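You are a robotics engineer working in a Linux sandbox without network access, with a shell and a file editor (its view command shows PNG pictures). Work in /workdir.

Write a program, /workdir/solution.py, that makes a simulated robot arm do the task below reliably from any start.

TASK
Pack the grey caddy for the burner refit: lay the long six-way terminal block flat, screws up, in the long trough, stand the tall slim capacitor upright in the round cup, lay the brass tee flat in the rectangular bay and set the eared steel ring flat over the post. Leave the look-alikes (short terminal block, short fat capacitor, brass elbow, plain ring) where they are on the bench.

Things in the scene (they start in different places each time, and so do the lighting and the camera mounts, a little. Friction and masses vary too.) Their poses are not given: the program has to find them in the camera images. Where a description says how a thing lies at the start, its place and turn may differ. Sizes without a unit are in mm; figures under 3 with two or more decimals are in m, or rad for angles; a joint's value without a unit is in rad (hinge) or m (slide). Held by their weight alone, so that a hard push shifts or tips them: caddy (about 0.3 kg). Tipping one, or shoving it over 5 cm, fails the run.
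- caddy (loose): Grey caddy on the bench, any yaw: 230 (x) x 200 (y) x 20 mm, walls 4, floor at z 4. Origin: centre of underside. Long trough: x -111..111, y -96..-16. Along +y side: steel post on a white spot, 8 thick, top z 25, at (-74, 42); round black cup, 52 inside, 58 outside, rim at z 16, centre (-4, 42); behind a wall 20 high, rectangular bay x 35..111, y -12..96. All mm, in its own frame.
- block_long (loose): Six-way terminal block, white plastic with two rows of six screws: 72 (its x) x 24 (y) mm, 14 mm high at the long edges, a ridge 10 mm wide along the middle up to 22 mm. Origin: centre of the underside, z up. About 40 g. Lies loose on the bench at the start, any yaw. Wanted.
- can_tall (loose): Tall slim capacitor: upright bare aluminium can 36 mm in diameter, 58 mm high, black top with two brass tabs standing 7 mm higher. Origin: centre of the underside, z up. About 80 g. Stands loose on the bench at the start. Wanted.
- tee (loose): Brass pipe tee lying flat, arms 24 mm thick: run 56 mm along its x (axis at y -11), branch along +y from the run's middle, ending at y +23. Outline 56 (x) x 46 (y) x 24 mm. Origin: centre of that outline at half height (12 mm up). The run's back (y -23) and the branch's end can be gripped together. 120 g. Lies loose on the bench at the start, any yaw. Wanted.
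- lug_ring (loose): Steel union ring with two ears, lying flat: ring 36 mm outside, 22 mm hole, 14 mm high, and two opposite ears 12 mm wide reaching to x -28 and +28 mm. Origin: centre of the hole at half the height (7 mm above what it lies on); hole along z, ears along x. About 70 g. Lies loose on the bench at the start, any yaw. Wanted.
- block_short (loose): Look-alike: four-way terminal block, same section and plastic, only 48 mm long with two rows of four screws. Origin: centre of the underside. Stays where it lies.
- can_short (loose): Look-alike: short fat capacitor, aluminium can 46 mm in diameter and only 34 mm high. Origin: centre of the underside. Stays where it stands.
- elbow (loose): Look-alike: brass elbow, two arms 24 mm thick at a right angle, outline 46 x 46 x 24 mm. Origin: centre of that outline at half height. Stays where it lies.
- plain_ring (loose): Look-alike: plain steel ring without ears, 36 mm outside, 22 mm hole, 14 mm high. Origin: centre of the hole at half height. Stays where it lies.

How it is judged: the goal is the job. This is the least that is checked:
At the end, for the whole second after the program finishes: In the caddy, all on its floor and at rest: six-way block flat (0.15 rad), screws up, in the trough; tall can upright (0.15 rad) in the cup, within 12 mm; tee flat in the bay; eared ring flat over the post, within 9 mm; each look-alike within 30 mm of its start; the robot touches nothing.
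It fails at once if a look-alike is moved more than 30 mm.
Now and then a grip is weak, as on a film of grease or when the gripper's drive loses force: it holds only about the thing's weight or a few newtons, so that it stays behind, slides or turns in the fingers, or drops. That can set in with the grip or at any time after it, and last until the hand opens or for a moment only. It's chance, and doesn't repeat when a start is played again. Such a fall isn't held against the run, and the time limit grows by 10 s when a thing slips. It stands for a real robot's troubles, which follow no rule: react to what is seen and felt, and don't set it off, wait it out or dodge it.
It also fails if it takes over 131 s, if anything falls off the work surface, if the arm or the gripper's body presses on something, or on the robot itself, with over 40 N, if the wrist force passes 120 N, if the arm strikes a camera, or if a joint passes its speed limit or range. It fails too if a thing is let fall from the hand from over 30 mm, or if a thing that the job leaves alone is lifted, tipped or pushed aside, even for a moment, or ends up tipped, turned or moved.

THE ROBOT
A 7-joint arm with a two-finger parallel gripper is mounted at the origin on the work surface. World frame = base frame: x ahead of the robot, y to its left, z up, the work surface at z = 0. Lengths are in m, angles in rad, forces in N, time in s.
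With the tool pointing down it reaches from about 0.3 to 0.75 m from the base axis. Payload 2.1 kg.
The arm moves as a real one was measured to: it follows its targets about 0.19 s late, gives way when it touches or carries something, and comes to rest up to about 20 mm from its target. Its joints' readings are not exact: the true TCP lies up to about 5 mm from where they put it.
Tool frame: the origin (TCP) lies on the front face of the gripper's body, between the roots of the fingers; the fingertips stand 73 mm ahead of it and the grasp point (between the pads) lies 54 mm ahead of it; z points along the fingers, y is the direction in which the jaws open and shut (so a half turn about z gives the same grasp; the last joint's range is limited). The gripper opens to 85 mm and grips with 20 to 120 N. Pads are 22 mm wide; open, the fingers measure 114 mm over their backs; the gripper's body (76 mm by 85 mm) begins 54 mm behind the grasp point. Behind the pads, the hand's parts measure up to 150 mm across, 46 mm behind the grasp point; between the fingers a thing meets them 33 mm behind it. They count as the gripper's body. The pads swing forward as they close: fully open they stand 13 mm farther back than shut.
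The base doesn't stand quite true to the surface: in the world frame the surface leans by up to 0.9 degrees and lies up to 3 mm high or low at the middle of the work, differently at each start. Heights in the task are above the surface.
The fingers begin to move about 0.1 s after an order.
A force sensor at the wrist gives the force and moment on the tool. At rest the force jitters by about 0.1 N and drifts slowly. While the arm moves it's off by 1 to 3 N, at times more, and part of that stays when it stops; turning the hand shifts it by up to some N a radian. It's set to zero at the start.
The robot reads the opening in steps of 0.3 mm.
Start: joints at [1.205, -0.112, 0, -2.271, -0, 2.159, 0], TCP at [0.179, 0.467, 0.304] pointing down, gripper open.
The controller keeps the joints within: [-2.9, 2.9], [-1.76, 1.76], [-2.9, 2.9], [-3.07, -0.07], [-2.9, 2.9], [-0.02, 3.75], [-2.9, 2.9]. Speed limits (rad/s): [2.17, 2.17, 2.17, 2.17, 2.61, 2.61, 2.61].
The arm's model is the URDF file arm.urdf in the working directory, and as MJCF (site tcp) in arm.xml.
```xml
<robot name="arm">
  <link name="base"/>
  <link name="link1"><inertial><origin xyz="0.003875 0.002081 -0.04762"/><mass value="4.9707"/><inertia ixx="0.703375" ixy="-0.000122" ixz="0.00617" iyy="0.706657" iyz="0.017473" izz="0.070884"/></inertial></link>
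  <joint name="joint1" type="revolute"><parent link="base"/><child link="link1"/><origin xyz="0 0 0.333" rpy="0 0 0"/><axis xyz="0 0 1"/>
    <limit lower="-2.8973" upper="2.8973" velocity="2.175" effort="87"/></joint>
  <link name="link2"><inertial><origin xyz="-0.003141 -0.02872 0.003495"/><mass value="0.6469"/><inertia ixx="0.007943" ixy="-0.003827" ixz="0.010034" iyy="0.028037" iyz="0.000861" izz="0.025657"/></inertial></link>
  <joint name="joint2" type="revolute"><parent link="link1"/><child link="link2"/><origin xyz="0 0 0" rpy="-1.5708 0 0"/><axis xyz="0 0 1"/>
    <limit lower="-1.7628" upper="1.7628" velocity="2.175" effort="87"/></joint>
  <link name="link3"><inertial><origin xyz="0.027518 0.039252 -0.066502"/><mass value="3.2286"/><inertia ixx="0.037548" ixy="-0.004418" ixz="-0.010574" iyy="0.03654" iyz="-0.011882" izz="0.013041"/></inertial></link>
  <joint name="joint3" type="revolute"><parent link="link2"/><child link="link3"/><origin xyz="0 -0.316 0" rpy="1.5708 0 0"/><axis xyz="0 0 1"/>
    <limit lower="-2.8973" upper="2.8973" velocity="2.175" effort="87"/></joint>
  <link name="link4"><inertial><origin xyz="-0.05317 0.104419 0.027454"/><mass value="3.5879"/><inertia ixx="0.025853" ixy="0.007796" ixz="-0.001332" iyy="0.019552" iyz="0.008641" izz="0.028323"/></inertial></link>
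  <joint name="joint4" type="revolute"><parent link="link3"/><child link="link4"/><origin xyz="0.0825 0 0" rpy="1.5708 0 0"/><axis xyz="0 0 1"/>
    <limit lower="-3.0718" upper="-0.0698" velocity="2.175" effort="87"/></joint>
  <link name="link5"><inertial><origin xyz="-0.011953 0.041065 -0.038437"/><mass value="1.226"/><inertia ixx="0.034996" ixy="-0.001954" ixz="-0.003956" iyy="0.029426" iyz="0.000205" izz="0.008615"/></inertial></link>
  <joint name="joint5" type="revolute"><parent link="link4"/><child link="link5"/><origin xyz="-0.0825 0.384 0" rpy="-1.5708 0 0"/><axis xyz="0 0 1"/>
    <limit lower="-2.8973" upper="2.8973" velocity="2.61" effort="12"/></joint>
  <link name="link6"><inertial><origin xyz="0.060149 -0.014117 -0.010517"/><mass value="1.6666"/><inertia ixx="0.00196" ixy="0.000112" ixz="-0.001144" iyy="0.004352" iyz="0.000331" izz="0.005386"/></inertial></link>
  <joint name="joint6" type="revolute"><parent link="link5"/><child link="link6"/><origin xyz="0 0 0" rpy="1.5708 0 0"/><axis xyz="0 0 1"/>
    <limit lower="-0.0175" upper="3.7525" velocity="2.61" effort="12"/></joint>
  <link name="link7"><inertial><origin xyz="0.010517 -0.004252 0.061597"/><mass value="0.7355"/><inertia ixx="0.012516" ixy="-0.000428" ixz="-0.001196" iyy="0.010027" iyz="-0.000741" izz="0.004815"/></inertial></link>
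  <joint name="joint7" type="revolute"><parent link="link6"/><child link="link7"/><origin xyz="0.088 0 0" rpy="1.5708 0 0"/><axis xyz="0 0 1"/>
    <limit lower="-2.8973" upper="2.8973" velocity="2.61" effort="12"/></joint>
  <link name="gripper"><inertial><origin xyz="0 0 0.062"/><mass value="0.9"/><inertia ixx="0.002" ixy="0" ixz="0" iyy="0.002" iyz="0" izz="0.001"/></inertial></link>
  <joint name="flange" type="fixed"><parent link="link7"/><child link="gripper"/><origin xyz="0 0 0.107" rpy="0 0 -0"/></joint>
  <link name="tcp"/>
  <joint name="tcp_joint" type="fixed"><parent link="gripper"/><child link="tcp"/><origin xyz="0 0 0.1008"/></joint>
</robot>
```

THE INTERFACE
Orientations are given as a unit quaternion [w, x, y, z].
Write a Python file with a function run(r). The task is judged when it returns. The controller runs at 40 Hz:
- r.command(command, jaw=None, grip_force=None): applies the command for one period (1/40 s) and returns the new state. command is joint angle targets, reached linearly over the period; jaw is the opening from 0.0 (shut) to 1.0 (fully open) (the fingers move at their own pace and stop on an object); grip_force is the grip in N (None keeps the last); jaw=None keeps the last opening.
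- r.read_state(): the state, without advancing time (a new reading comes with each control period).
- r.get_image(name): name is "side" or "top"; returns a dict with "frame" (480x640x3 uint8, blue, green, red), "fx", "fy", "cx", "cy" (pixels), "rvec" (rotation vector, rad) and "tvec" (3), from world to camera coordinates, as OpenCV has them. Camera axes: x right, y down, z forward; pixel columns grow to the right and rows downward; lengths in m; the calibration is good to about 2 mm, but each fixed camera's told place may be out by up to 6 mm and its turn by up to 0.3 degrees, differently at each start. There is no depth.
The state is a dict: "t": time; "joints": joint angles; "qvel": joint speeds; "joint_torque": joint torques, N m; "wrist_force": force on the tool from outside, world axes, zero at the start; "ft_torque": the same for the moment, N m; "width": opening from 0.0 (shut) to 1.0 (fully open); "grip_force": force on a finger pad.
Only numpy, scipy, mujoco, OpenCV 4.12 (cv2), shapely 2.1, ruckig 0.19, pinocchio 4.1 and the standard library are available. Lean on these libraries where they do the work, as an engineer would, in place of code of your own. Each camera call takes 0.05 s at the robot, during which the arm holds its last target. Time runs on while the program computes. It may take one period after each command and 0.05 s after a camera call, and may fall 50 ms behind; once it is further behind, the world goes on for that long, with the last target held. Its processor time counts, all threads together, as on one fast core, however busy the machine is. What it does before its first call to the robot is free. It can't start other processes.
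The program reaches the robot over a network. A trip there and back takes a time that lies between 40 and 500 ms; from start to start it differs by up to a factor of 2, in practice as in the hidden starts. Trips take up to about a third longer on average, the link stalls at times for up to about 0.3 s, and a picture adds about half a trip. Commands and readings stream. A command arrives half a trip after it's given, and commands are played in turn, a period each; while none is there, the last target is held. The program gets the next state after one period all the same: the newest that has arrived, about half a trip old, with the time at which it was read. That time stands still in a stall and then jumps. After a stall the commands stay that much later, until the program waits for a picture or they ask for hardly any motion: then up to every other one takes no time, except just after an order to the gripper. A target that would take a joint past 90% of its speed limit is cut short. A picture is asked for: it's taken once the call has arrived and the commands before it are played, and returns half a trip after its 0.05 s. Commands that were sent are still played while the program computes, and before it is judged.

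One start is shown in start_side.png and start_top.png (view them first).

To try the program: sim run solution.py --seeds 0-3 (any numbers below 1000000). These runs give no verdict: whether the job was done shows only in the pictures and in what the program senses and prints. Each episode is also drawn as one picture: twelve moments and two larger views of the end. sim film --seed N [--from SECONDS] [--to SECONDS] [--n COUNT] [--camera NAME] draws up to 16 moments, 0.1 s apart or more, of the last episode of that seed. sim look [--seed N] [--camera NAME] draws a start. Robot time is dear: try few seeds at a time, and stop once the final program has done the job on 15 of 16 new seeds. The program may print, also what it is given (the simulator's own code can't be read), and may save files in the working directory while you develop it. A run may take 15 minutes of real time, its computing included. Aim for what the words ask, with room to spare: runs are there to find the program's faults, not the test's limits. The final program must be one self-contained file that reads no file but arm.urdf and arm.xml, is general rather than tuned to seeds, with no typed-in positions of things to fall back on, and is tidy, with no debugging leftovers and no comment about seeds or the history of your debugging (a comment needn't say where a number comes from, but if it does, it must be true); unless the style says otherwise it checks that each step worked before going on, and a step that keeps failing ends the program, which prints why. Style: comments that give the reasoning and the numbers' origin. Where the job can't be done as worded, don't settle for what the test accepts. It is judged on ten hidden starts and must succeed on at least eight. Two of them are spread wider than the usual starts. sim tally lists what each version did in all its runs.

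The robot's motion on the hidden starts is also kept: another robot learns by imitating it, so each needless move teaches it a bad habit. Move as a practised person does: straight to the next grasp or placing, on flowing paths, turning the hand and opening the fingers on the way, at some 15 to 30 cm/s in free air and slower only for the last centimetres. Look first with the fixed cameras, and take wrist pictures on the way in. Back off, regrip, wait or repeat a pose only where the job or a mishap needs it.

View /workdir/start_side.png

View /workdir/start_top.png

```bash
cd /workdir; ls -la; cat arm.xml; sim --help; nproc; python -V; pip list 2>/dev/null
```

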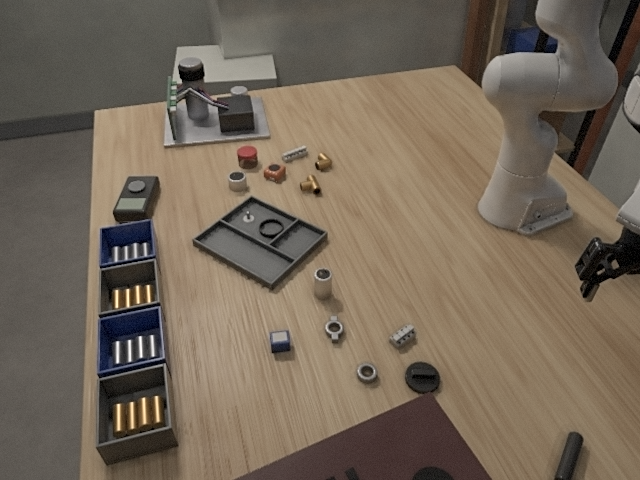

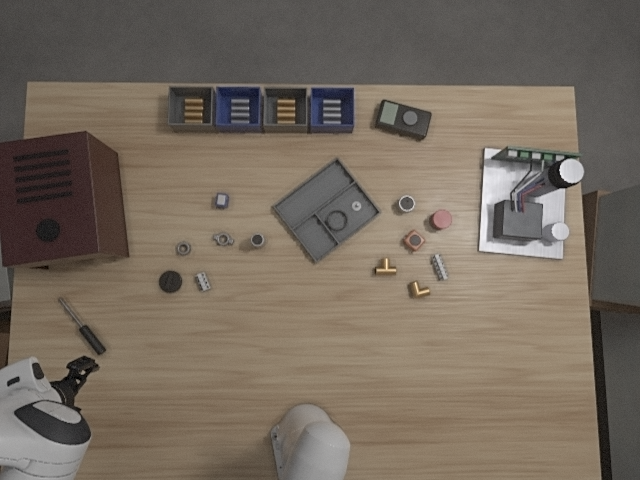

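```text
total 836
drwxr-xr-x  3 agent agent   4096 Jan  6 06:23 .
drwxr-xr-x 23 root  root    4096 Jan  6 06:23 ..
-rw-r--r--  1 agent agent   3563 Jan  1  1970 arm.urdf
-rw-r--r--  1 agent agent   2532 Jan  1  1970 arm.xml
drwxr-xr-x  2 agent agent   4096 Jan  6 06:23 pics
-rw-r--r--  1 agent agent 428942 Jan  1  1970 start_side.png
-rw-r--r--  1 agent agent 402509 Jan  1  1970 start_top.png
<mujoco model="arm">
  <compiler angle="radian" eulerseq="XYZ"/>
  <worldbody>
    <body name="link1" pos="0 0 0.333" euler="0 0 0">
      <joint name="joint1" axis="0 0 1" range="-2.8973 2.8973" armature="0.161"/>
      <inertial pos="0.003875 0.002081 -0.04762" mass="4.9707" fullinertia="0.703375 0.706657 0.070884 -0.000122 0.00617 0.017473"/>
      <body name="link2" pos="0 0 0" euler="-1.5708 0 0">
        <joint name="joint2" axis="0 0 1" range="-1.7628 1.7628" armature="0.236"/>
        <inertial pos="-0.003141 -0.02872 0.003495" mass="0.6469" fullinertia="0.007943 0.028037 0.025657 -0.003827 0.010034 0.000861"/>
        <body name="link3" pos="0 -0.316 0" euler="1.5708 0 0">
          <joint name="joint3" axis="0 0 1" range="-2.8973 2.8973" armature="0.154"/>
          <inertial pos="0.027518 0.039252 -0.066502" mass="3.2286" fullinertia="0.037548 0.03654 0.013041 -0.004418 -0.010574 -0.011882"/>
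          <body name="link4" pos="0.0825 0 0" euler="1.5708 0 0">
            <joint name="joint4" axis="0 0 1" range="-3.0718 -0.0698" armature="0.104"/>
            <inertial pos="-0.05317 0.104419 0.027454" mass="3.5879" fullinertia="0.025853 0.019552 0.028323 0.007796 -0.001332 0.008641"/>
            <body name="link5" pos="-0.0825 0.384 0" euler="-1.5708 0 0">
              <joint name="joint5" axis="0 0 1" range="-2.8973 2.8973" armature="0.0567"/>
              <inertial pos="-0.011953 0.041065 -0.038437" mass="1.226" fullinertia="0.034996 0.029426 0.008615 -0.001954 -0.003956 0.000205"/>
              <body name="link6" pos="0 0 0" euler="1.5708 0 0">
                <joint name="joint6" axis="0 0 1" range="-0.0175 3.7525" armature="0.0485"/>
                <inertial pos="0.060149 -0.014117 -0.010517" mass="1.6666" fullinertia="0.00196 0.004352 0.005386 0.000112 -0.001144 0.000331"/>
                <body name="link7" pos="0.088 0 0" euler="1.5708 0 0">
                  <joint name="joint7" axis="0 0 1" range="-2.8973 2.8973" armature="0.033"/>
                  <inertial pos="0.010517 -0.004252 0.061597" mass="0.7355" fullinertia="0.012516 0.010027 0.004815 -0.000428 -0.001196 -0.000741"/>
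                  <body name="gripper" pos="0 0 0.107" euler="0 0 -0">
                    <inertial pos="0 0 0.062" mass="0.9" diaginertia="0.002 0.002 0.001"/>
                    <site name="tcp" pos="0 0 0.1008"/>
                  </body>
                </body>
              </body>
            </body>
          </body>
        </body>
      </body>
    </body>
  </worldbody>
</mujoco>usage: sim [-h] {run,look,film,tally} ...

positional arguments:
  {run,look,film,tally}

options:
  -h, --help            show this help message and exit
4
Python 3.13.15
```

```bash
cd /workdir; sim run --help; sim look --help; sim film --help; sim tally --help; ls pics; python -c "import matplotlib" ; python -c "import torch"; python -c "import sklearn"; which gcc; time sim look --seed 1; ls -la pics
```

```text
usage: sim run [-h] [--seeds SEEDS] [--film] program

positional arguments:
  program

options:
  -h, --help     show this help message and exit
  --seeds SEEDS
  --film
usage: sim look [-h] [--seed SEED] [--camera CAMERA]

options:
  -h, --help       show this help message and exit
  --seed SEED
  --camera CAMERA
usage: sim film [-h] [--seed SEED] [--from START] [--to STOP] [--n N]
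                [--camera CAMERA]

options:
  -h, --help       show this help message and exit
  --seed SEED
  --from START
  --to STOP
  --n N
  --camera CAMERA
usage: sim tally [-h] [program]

positional arguments:
  program

options:
  -h, --help  show this help message and exit
picture: /workdir/pics/look_1.png
total 420
drwxr-xr-x 2 agent agent   4096 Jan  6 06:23 .
drwxr-xr-x 3 agent agent   4096 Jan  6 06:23 ..
-rw-r--r-- 1 agent agent 418372 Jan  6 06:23 look_1.png
Traceback (most recent call last):
  File "<string>", line 1, in <module>
    import matplotlib
ModuleNotFoundError: No module named 'matplotlib'
Traceback (most recent call last):
  File "<string>", line 1, in <module>
    import torch
ModuleNotFoundError: No module named 'torch'
Traceback (most recent call last):
  File "<string>", line 1, in <module>
    import sklearn
ModuleNotFoundError: No module named 'sklearn'
which: no gcc in (/usr/local/sbin:/usr/local/bin:/usr/sbin:/usr/bin:/sbin:/bin)

real	0m5.503s
user	0m0.061s
sys	0m0.012s
```

```bash
cd /workdir; mkdir -p data dev; cat > dev/cap.py <<'E'
import pickle,time,os,glob
import numpy as np
def run(r):
    s=r.read_state(); print(s)
    out={}
    for k in range(2):
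        for n in('top','side'):
            out[n+str(k)]=r.get_image(n); print(n,r.read_state()['t'])
    for n in ('top0','side0'): print({k:v for k,v in out[n].items() if k!='frame'})
    i=len(glob.glob('/workdir/data/cap_*.pkl'))
    pickle.dump(out,open('/workdir/data/cap_%d.pkl'%(abs(int(out['top0']['tvec'][0]*1e7))),'wb'))
    print('id',abs(int(out['top0']['tvec'][0]*1e7)))
E
time sim run dev/cap.py --seeds 0-3; ls data pics
```

View /workdir/pics/look_1.png

```text
seed 0: ran (1.81 s)
  peaks (forces smoothed over 0.04 s; joint_speed as a share of its limit): {'wrist_N': 0.09, 'joint_speed': 0.0}
  printed:
    {'t': 0.0, 'joints': array([ 1.20499574e+00, -1.07416936e-01,  8.29133338e-06, -2.26997198e+00,
           -2.84027091e-07,  2.15918959e+00,  7.88222296e-06]), 'qvel': array([-0.00137605, -0.00059413, -0.00107241,  0.00011893,  0.00039463,
            0.00289096,  0.00057499]), 'joint_torque': array([ -0.08713327, -26.91894759,  -0.19884651,  22.64502485,
             0.57555037,   2.53274672,  -0.06642473]), 'wrist_force': array([0., 0., 0.]), 'ft_torque': array([-0.00159525, -0.00103186, -0.0023995 ]), 'grip_force': 0.0, 'width': 0.9999999999999999}
    top 0.1
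    side 0.2167
    top 0.35
    side 0.4917
    {'fx': 422.45189401481, 'fy': 422.45189401481, 'cx': 315.663901620758, 'cy': 241.06322697333218, 'rvec': array([ 2.15985244, -2.17644864,  0.10027602]), 'tvec': array([-0.02373182,  0.50559673,  1.13569605])}
    {'fx': 520.5531193962405, 'fy': 520.5531193962405, 'cx': 318.2366271134621, 'cy': 238.82831788665374, 'rvec': array([ 0.31585254,  2.73858899, -1.24658694]), 'tvec': array([ 0.49578698, -0.02162116,  1.24603434])}
    id 237318
seed 1: ran (1.91 s)
  peaks (forces smoothed over 0.04 s; joint_speed as a share of its limit): {'wrist_N': 0.03, 'joint_speed': 0.0}
  printed:
    {'t': 0.0, 'joints': array([ 1.20500090e+00, -1.07389444e-01,  2.09201421e-05, -2.26997270e+00,
            9.95768532e-07,  2.15920138e+00, -2.29022297e-06]), 'qvel': array([-1.15669635e-03, -8.69896249e-05,  1.84234158e-03,  7.31359514e-04,
            6.35563450e-04,  1.40342957e-03,  8.68803820e-04]), 'joint_torque': array([ -0.31693408, -26.59190595,  -0.44578427,  22.76405138,
             0.58314818,   2.56247769,  -0.06520069]), 'wrist_force': array([0., 0., 0.]), 'ft_torque': array([ 0.00236785, -0.00541754,  0.00160283]), 'grip_force': 0.0, 'width': 0.9999999999999999}
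    top 0.1167
    side 0.2667
    top 0.4333
    side 0.575
    {'fx': 422.45189401481, 'fy': 422.45189401481, 'cx': 315.663901620758, 'cy': 241.06322697333218, 'rvec': array([ 2.14990375, -2.19378145,  0.1031114 ]), 'tvec': array([-0.00263219,  0.50152922,  1.15680602])}
    {'fx': 520.5531193962405, 'fy': 520.5531193962405, 'cx': 318.2366271134621, 'cy': 238.82831788665374, 'rvec': array([ 0.3757338 ,  2.73450593, -1.25753284]), 'tvec': array([ 0.48662295, -0.0494382 ,  1.26894348])}
    id 26321
seed 2: ran (1.9 s)
  peaks (forces smoothed over 0.04 s; joint_speed as a share of its limit): {'wrist_N': 0.05, 'joint_speed': 0.0}
  printed:
    {'t': 0.0, 'joints': array([ 1.20500782e+00, -1.07417158e-01,  4.43749731e-06, -2.26997335e+00,
           -4.50793381e-06,  2.15920789e+00,  1.18847547e-06]), 'qvel': array([ 0.00103597,  0.00049087,  0.00103363, -0.00150094,  0.00074622,
            0.00041859,  0.00012577]), 'joint_torque': array([ -0.03163616, -26.99167373,  -0.14370764,  22.61822975,
             0.57607733,   2.52658296,  -0.07179287]), 'wrist_force': array([0., 0., 0.]), 'ft_torque': array([ 0.00059634,  0.00311112, -0.00169443]), 'grip_force': 0.0, 'width': 0.9999999999999999}
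    top 0.2083
    side 0.3333
    top 0.4583
    side 0.575
    {'fx': 422.45189401481, 'fy': 422.45189401481, 'cx': 315.663901620758, 'cy': 241.06322697333218, 'rvec': array([ 2.19056913, -2.15719501,  0.13193705]), 'tvec': array([-0.03382811,  0.5068077 ,  1.1551503 ])}
    {'fx': 520.5531193962405, 'fy': 520.5531193962405, 'cx': 318.2366271134621, 'cy': 238.82831788665374, 'rvec': array([ 0.307632  ,  2.77070263, -1.23405629]), 'tvec': array([ 0.51389086, -0.02822816,  1.26824367])}
    id 338281
seed 3: ran (1.86 s)
  peaks (forces smoothed over 0.04 s; joint_speed as a share of its limit): {'wrist_N': 0.04, 'joint_speed': 0.0}
  printed:
    {'t': 0.0, 'joints': array([ 1.20500304e+00, -1.07416284e-01, -6.04739834e-07, -2.26997514e+00,
            8.19626259e-06,  2.15920095e+00,  2.91113024e-06]), 'qvel': array([ 1.02008327e-04,  6.05242944e-04, -3.29665456e-04, -1.11776478e-03,
           -4.25633948e-04, -8.20716677e-04,  9.14749696e-05]), 'joint_torque': array([  0.33137835, -26.95592593,   0.24987363,  22.6245972 ,
             0.57927589,   2.53146094,  -0.06675028]), 'wrist_force': array([0., 0., 0.]), 'ft_torque': array([-0.00157591, -0.0021908 , -0.00335011]), 'grip_force': 0.0, 'width': 0.9999999999999999}
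    top 0.1083
    side 0.2667
    top 0.3917
    side 0.5333
    {'fx': 422.45189401481, 'fy': 422.45189401481, 'cx': 315.663901620758, 'cy': 241.06322697333218, 'rvec': array([ 2.19464822, -2.14477697,  0.08131553]), 'tvec': array([-0.01274442,  0.48419886,  1.16243226])}
    {'fx': 520.5531193962405, 'fy': 520.5531193962405, 'cx': 318.2366271134621, 'cy': 238.82831788665374, 'rvec': array([ 0.32855731,  2.73892773, -1.29684479]), 'tvec': array([ 0.48240577, -0.01273731,  1.24806799])}
    id 127444
4 run
data:
cap_127444.pkl
cap_237318.pkl
cap_26321.pkl
cap_338281.pkl

pics:
look_1.png

real	0m14.071s
user	0m0.070s
sys	0m0.020s
```

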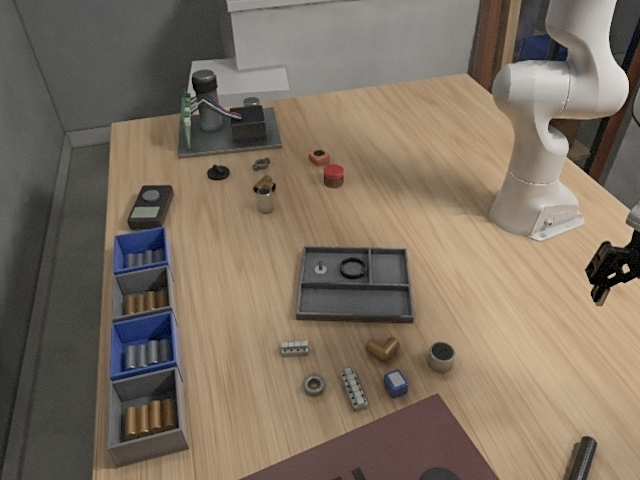

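```bash
cd /workdir; sim run dev/cap.py --seeds 4-23 | grep -E "^seed|id " > data/ids.txt; python - <<'E'
import os,re
ids={0:237318,1:26321,2:338281,3:127444}
t=open('data/ids.txt').read()
for s,i in re.findall(r'seed (\d+):.*?id (\d+)',t,re.S): ids[int(s)]=int(i)
for s,i in ids.items(): os.rename(f'data/cap_{i}.pkl',f'data/s{s}.pkl')
import pickle,cv2,numpy as np
for g in range(2):
  ims=[pickle.load(open(f'data/s{s}.pkl','rb'))['top0']['frame'][100:370,100:540] for s in range(g*12,g*12+12)]
  cv2.imwrite(f'pics/m{g}.png',np.vstack([np.hstack(ims[i*3:i*3+3]) for i in range(4)]))
d=pickle.load(open('data/s0.pkl','rb'))
a=cv2.resize(d['top0']['frame'][140:320,140:470],None,fx=4,fy=4,interpolation=cv2.INTER_CUBIC)
cv2.imwrite('pics/z0.png',a)
a=cv2.resize(d['side0']['frame'][130:410,170:460],None,fx=4,fy=4,interpolation=cv2.INTER_CUBIC)
cv2.imwrite('pics/z1.png',a)
print(np.std(d['top0']['frame'].astype(float)-d['top1']['frame'],axis=(0,1)))
for s in range(24):
  d=pickle.load(open(f'data/s{s}.pkl','rb'))
  print(s,[(-cv2.Rodrigues(d[n]['rvec'])[0].T@d[n]['tvec']).round(3) for n in('top0','side0')])
E
```

View /workdir/pics/m0.png

View /workdir/pics/m1.png

View /workdir/pics/z0.png

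View /workdir/pics/z1.png

```text
[2.89448895 2.90053347 2.89548171]
0 [array([ 0.391, -0.034,  1.18 ]), array([0.722, 0.808, 0.79 ])]
1 [array([ 0.389, -0.013,  1.199]), array([0.731, 0.83 , 0.791])]
2 [array([ 0.382, -0.009,  1.203]), array([0.716, 0.824, 0.826])]
3 [array([ 0.38 , -0.019,  1.2  ]), array([0.69 , 0.835, 0.786])]
4 [array([ 0.385, -0.024,  1.206]), array([0.744, 0.804, 0.808])]
5 [array([ 0.384, -0.017,  1.188]), array([0.705, 0.815, 0.81 ])]
6 [array([ 0.424, -0.031,  1.195]), array([0.731, 0.813, 0.796])]
7 [array([ 0.362, -0.037,  1.182]), array([0.698, 0.8  , 0.814])]
8 [array([ 0.412, -0.004,  1.194]), array([0.741, 0.817, 0.817])]
9 [array([ 0.396, -0.008,  1.203]), array([0.743, 0.835, 0.796])]
10 [array([ 0.423, -0.03 ,  1.211]), array([0.747, 0.829, 0.823])]
11 [array([ 0.374, -0.016,  1.205]), array([0.724, 0.817, 0.818])]
12 [array([0.381, 0.002, 1.191]), array([0.697, 0.839, 0.81 ])]
13 [array([ 0.418, -0.021,  1.206]), array([0.716, 0.818, 0.813])]
14 [array([ 0.397, -0.007,  1.195]), array([0.708, 0.816, 0.795])]
15 [array([ 0.378, -0.023,  1.201]), array([0.715, 0.817, 0.819])]
16 [array([ 0.387, -0.029,  1.203]), array([0.741, 0.808, 0.784])]
17 [array([ 0.408, -0.016,  1.189]), array([0.715, 0.797, 0.795])]
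18 [array([ 0.379, -0.034,  1.202]), array([0.7  , 0.823, 0.821])]
19 [array([ 0.397, -0.03 ,  1.196]), array([0.713, 0.808, 0.814])]
20 [array([0.395, 0.014, 1.204]), array([0.704, 0.812, 0.786])]
21 [array([0.421, 0.011, 1.191]), array([0.725, 0.833, 0.791])]
22 [array([ 0.385, -0.021,  1.175]), array([0.724, 0.819, 0.796])]
23 [array([ 3.900e-01, -1.000e-03,  1.213e+00]), array([0.702, 0.817, 0.808])]
```

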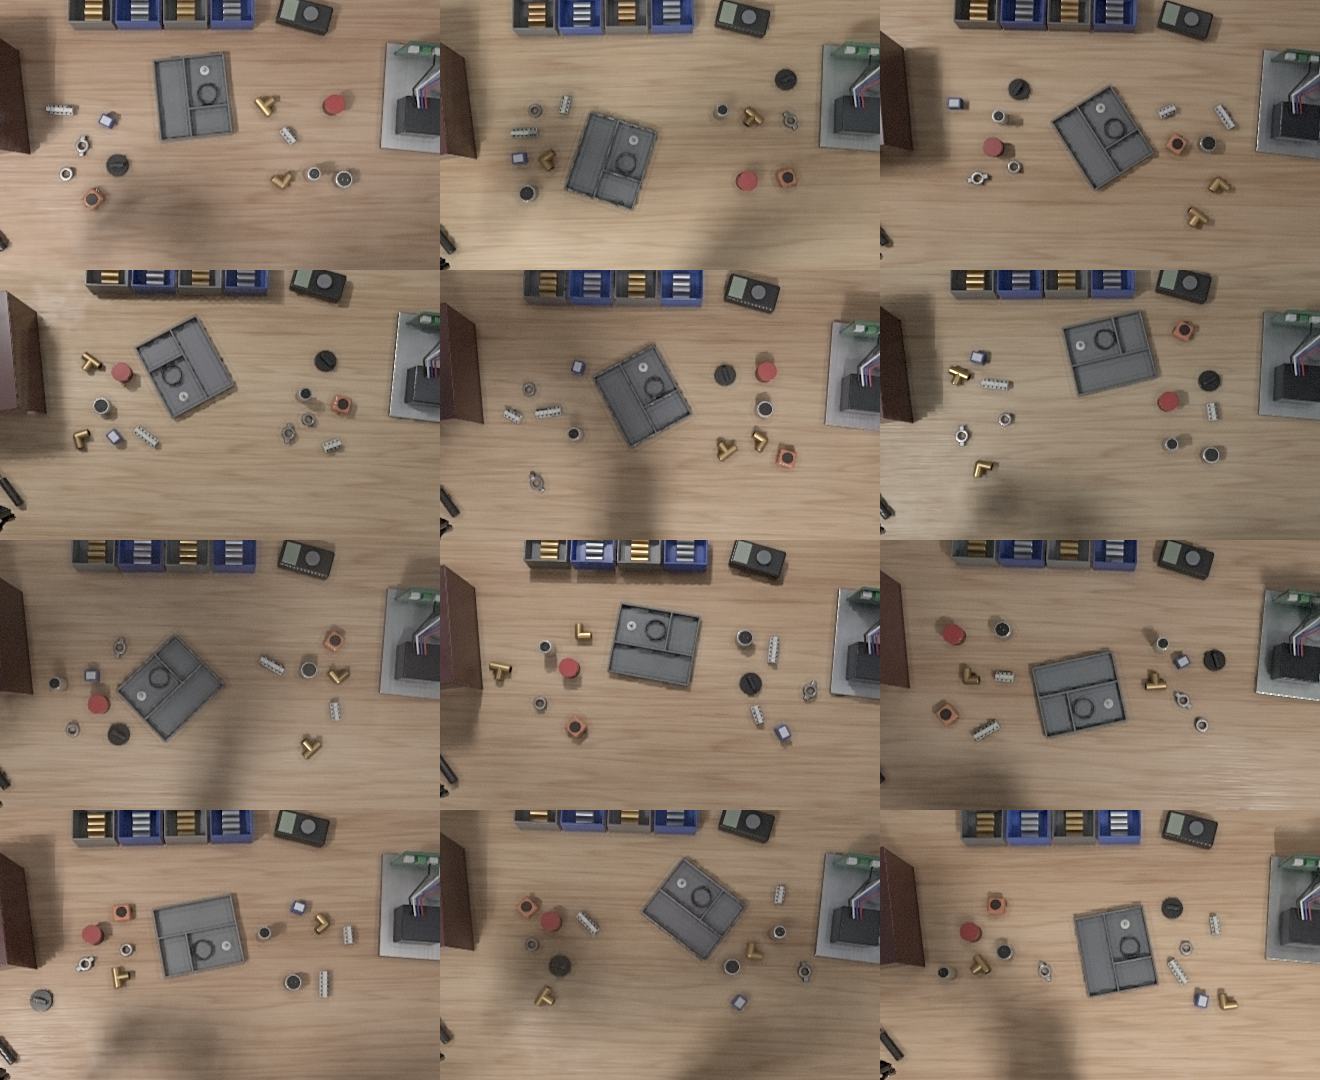

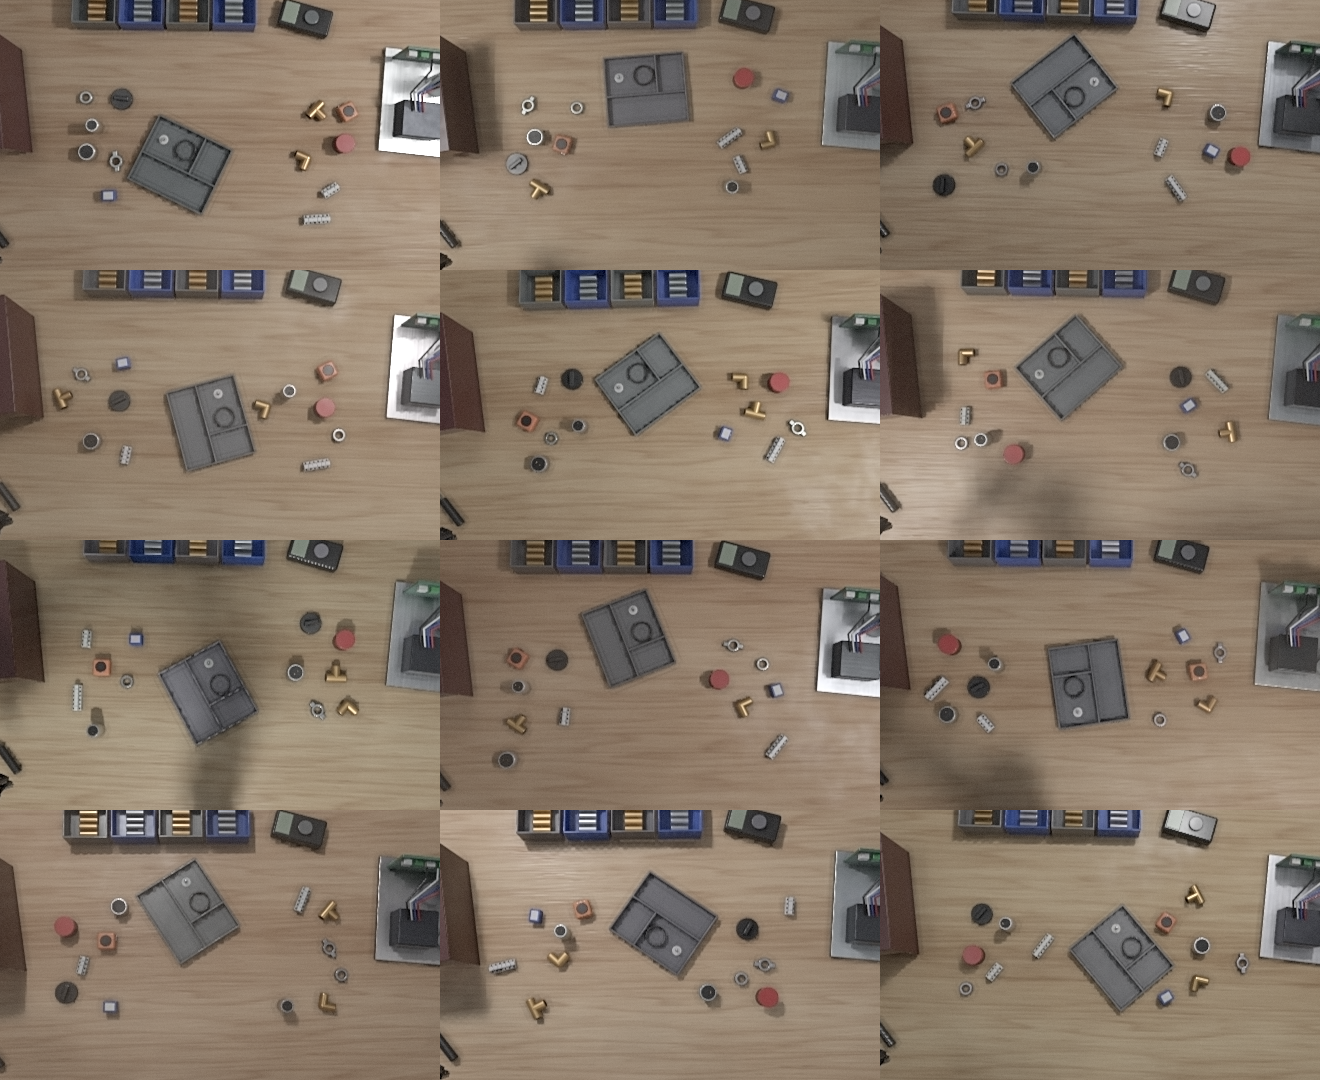

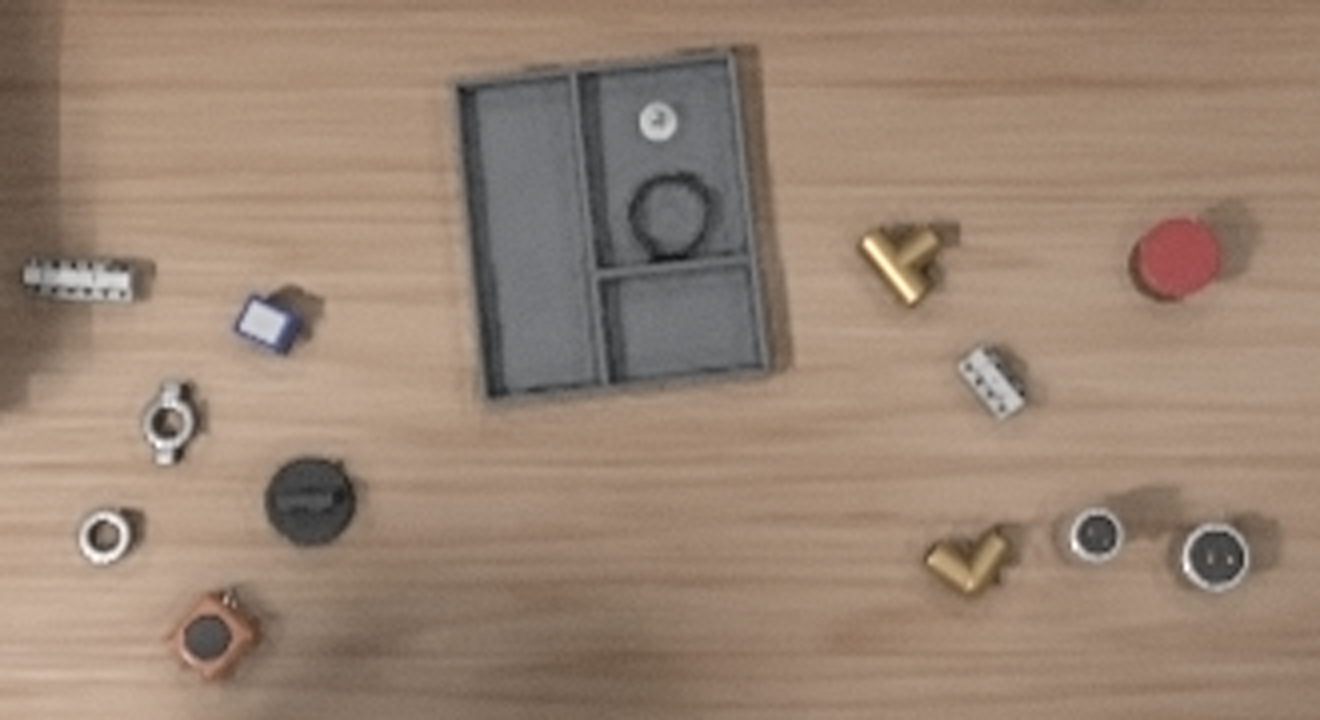

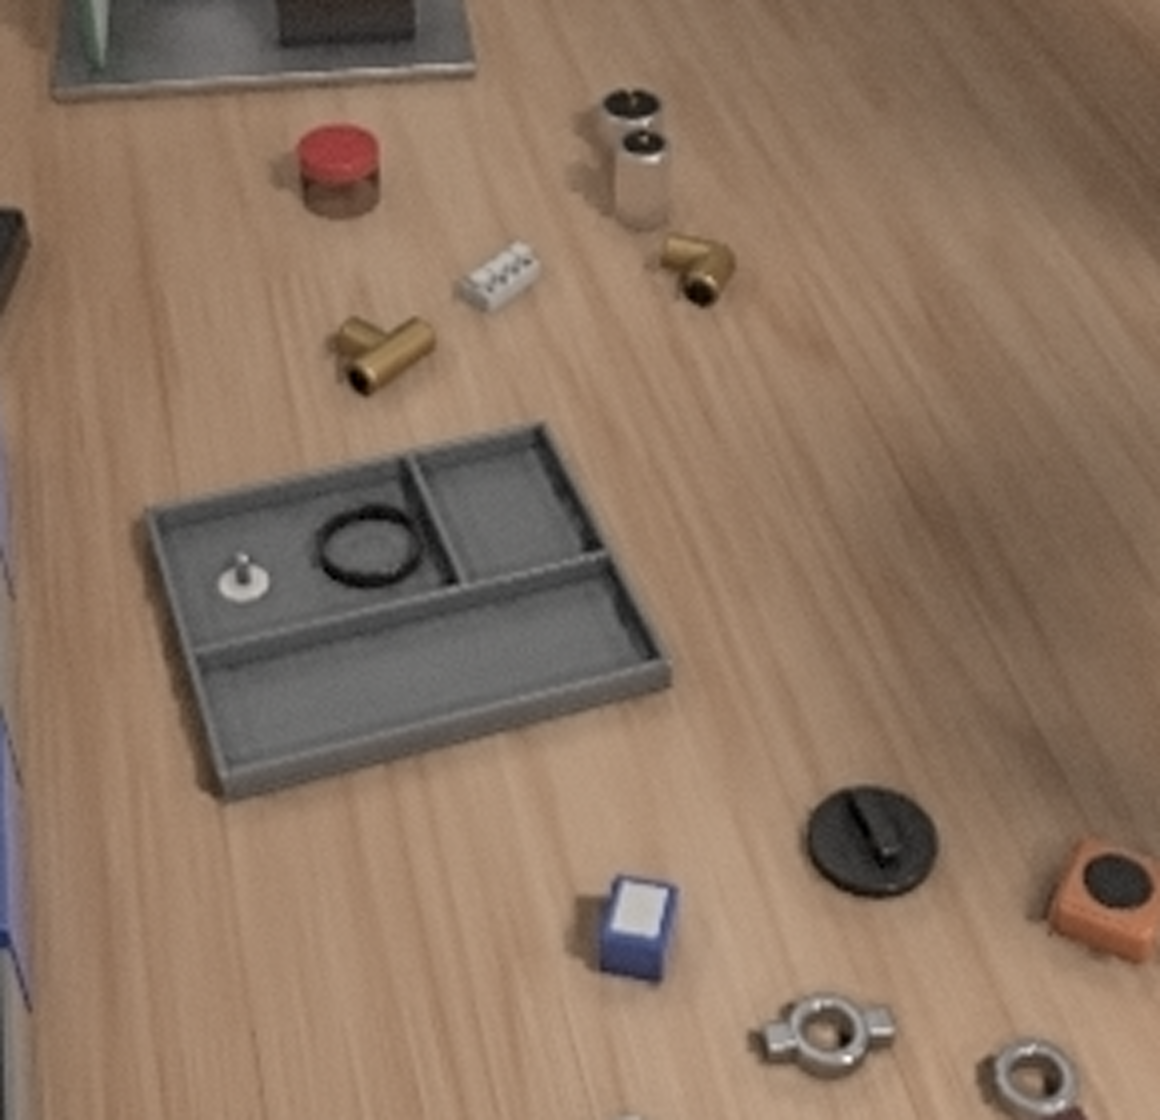

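```bash
cd /workdir; cat > dev/kin.py <<'E'
import numpy as np, pinocchio as pin
M=pin.buildModelFromUrdf('/workdir/arm.urdf'); D=M.createData(); F=M.getFrameId('tcp')
def fk(q):
    pin.framesForwardKinematics(M,D,np.asarray(q,float)); T=D.oMf[F]; return T.translation.copy(),T.rotation.copy()
def jac(q): return pin.computeFrameJacobian(M,D,np.asarray(q,float),F,pin.LOCAL_WORLD_ALIGNED).copy()
def down(y):
    c,s=np.cos(y),np.sin(y); return np.array([[c,s,0],[s,-c,0],[0,0,-1.]])
def ik(p,y,q):
    q=q.copy(); a=[0,1,3,5,6]
    for _ in range(20):
        P,R=fk(q); e=np.r_[p-P,pin.log3(down(y)@R.T)]
        d=np.linalg.lstsq(jac(q)[:,a],e,rcond=None)[0]; q[a]+=d
        if abs(d).max()<1e-6:break
    return q
E
python - <<'E'
import pickle,cv2,numpy as np
d=pickle.load(open('/workdir/data/s0.pkl','rb'))['top0']
R=cv2.Rodrigues(d['rvec'])[0];C=-R.T@d['tvec']
for u,v in[(160,210),(306,195),(455,280),(365,205),(320,290),(125,250),(483,245),(400,310),(220,210)]:
    r=R.T@np.array([(u-d['cx'])/d['fx'],(v-d['cy'])/d['fy'],1]);print(u,v,(C-r*C[2]/r[2]).round(3))
E
cat > dev/exp1.py <<'E'
import pickle,numpy as np
exec(open('/workdir/dev/kin.py').read())
def run(r):
    log=[];imgs=[]
    s=r.read_state(); st=dict(q=np.array([1.205,-0.112,0,-2.271,0,2.159,0]),p=np.array([0.179,0.467,0.304]),y=1.205,j=1.)
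    def cmd(tag):
        s=r.command(st['q'],jaw=st['j'],grip_force=40); log.append((tag,st['q'].copy(),st['j'],s)); return s
    def move(p,y,T,j=None,hold=0.8):
        p=np.array(p);p0,y0=st['p'],st['y'];n=int(T*40)
        if j is not None: st['j']=j
        for i in range(1,n+1):
            u=i/n;u=u**3*(10-15*u+6*u*u)
            st['p']=p0+(p-p0)*u;st['y']=y0+(y-y0)*u;st['q']=ik(st['p'],st['y'],st['q']);cmd('move')
        for i in range(int(hold*40)):cmd('hold')
    def pic():
        a={n:r.get_image(n) for n in('side','top')}; a['s']=cmd('pic'); imgs.append(a)
    def touch():
        f0=log[-1][3]['wrist_force'][2]
        for i in range(120):
            st['p']=st['p']-[0,0,0.03/40];st['q']=ik(st['p'],st['y'],st['q']);s=cmd('touch')
            if s['wrist_force'][2]-f0>8:break
        for i in range(25):cmd('thold')
    pic()
    move([0.40,0.22,0.17],0.5,1.8,0.6);pic()
    for y in(1.3,2.1,-0.3):
        move([0.40,0.22,0.17],y,1.5 if y<0 else 0.8,hold=.5);pic()
    move([0.33,0.0,0.17],0,1.3,0.3);pic()
    move([0.33,0.0,0.10],0,0.7);touch();pic()
    move([0.33,0.0,0.17],0,0.7,hold=0)
    move([0.55,0.0,0.17],1.57,1.5,0.42);pic()
    move([0.553,0.0,0.17],1.57,.3);move([0.556,0.0,0.17],1.57,.3);move([0.556,0.003,0.17],1.57,.3);move([0.556,0.006,0.17],1.57,.3)
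    move([0.55,-0.28,0.17],0,1.5,0.8);pic()
    move([0.62,-0.28,0.11],0,1.,0.6);touch();pic()
    move([0.62,-0.28,0.17],0,0.7,hold=0)
    move([0.40,-0.3,0.17],-1.57,1.5,0.6);pic()
    pickle.dump((log,imgs),open('/workdir/data/exp1.pkl','wb'))
E
sim run dev/exp1.py --seeds 0
```

```text
160 210 [0.6   0.413 0.   ]
306 195 [ 0.639 -0.001  0.   ]
455 280 [ 0.396 -0.413  0.   ]
365 205 [ 0.609 -0.168  0.   ]
320 290 [ 0.371 -0.038  0.   ]
125 250 [0.487 0.508 0.   ]
483 245 [ 0.493 -0.495  0.   ]
400 310 [ 0.315 -0.259  0.   ]
220 210 [0.598 0.243 0.   ]
seed 0: ran (33.77 s)
  peaks (forces smoothed over 0.04 s; joint_speed as a share of its limit): {'wrist_N': 23.66, 'joint_speed': 0.82}
seed 0 drawn, picture: /workdir/pics/film_25_0.png
1 run
```

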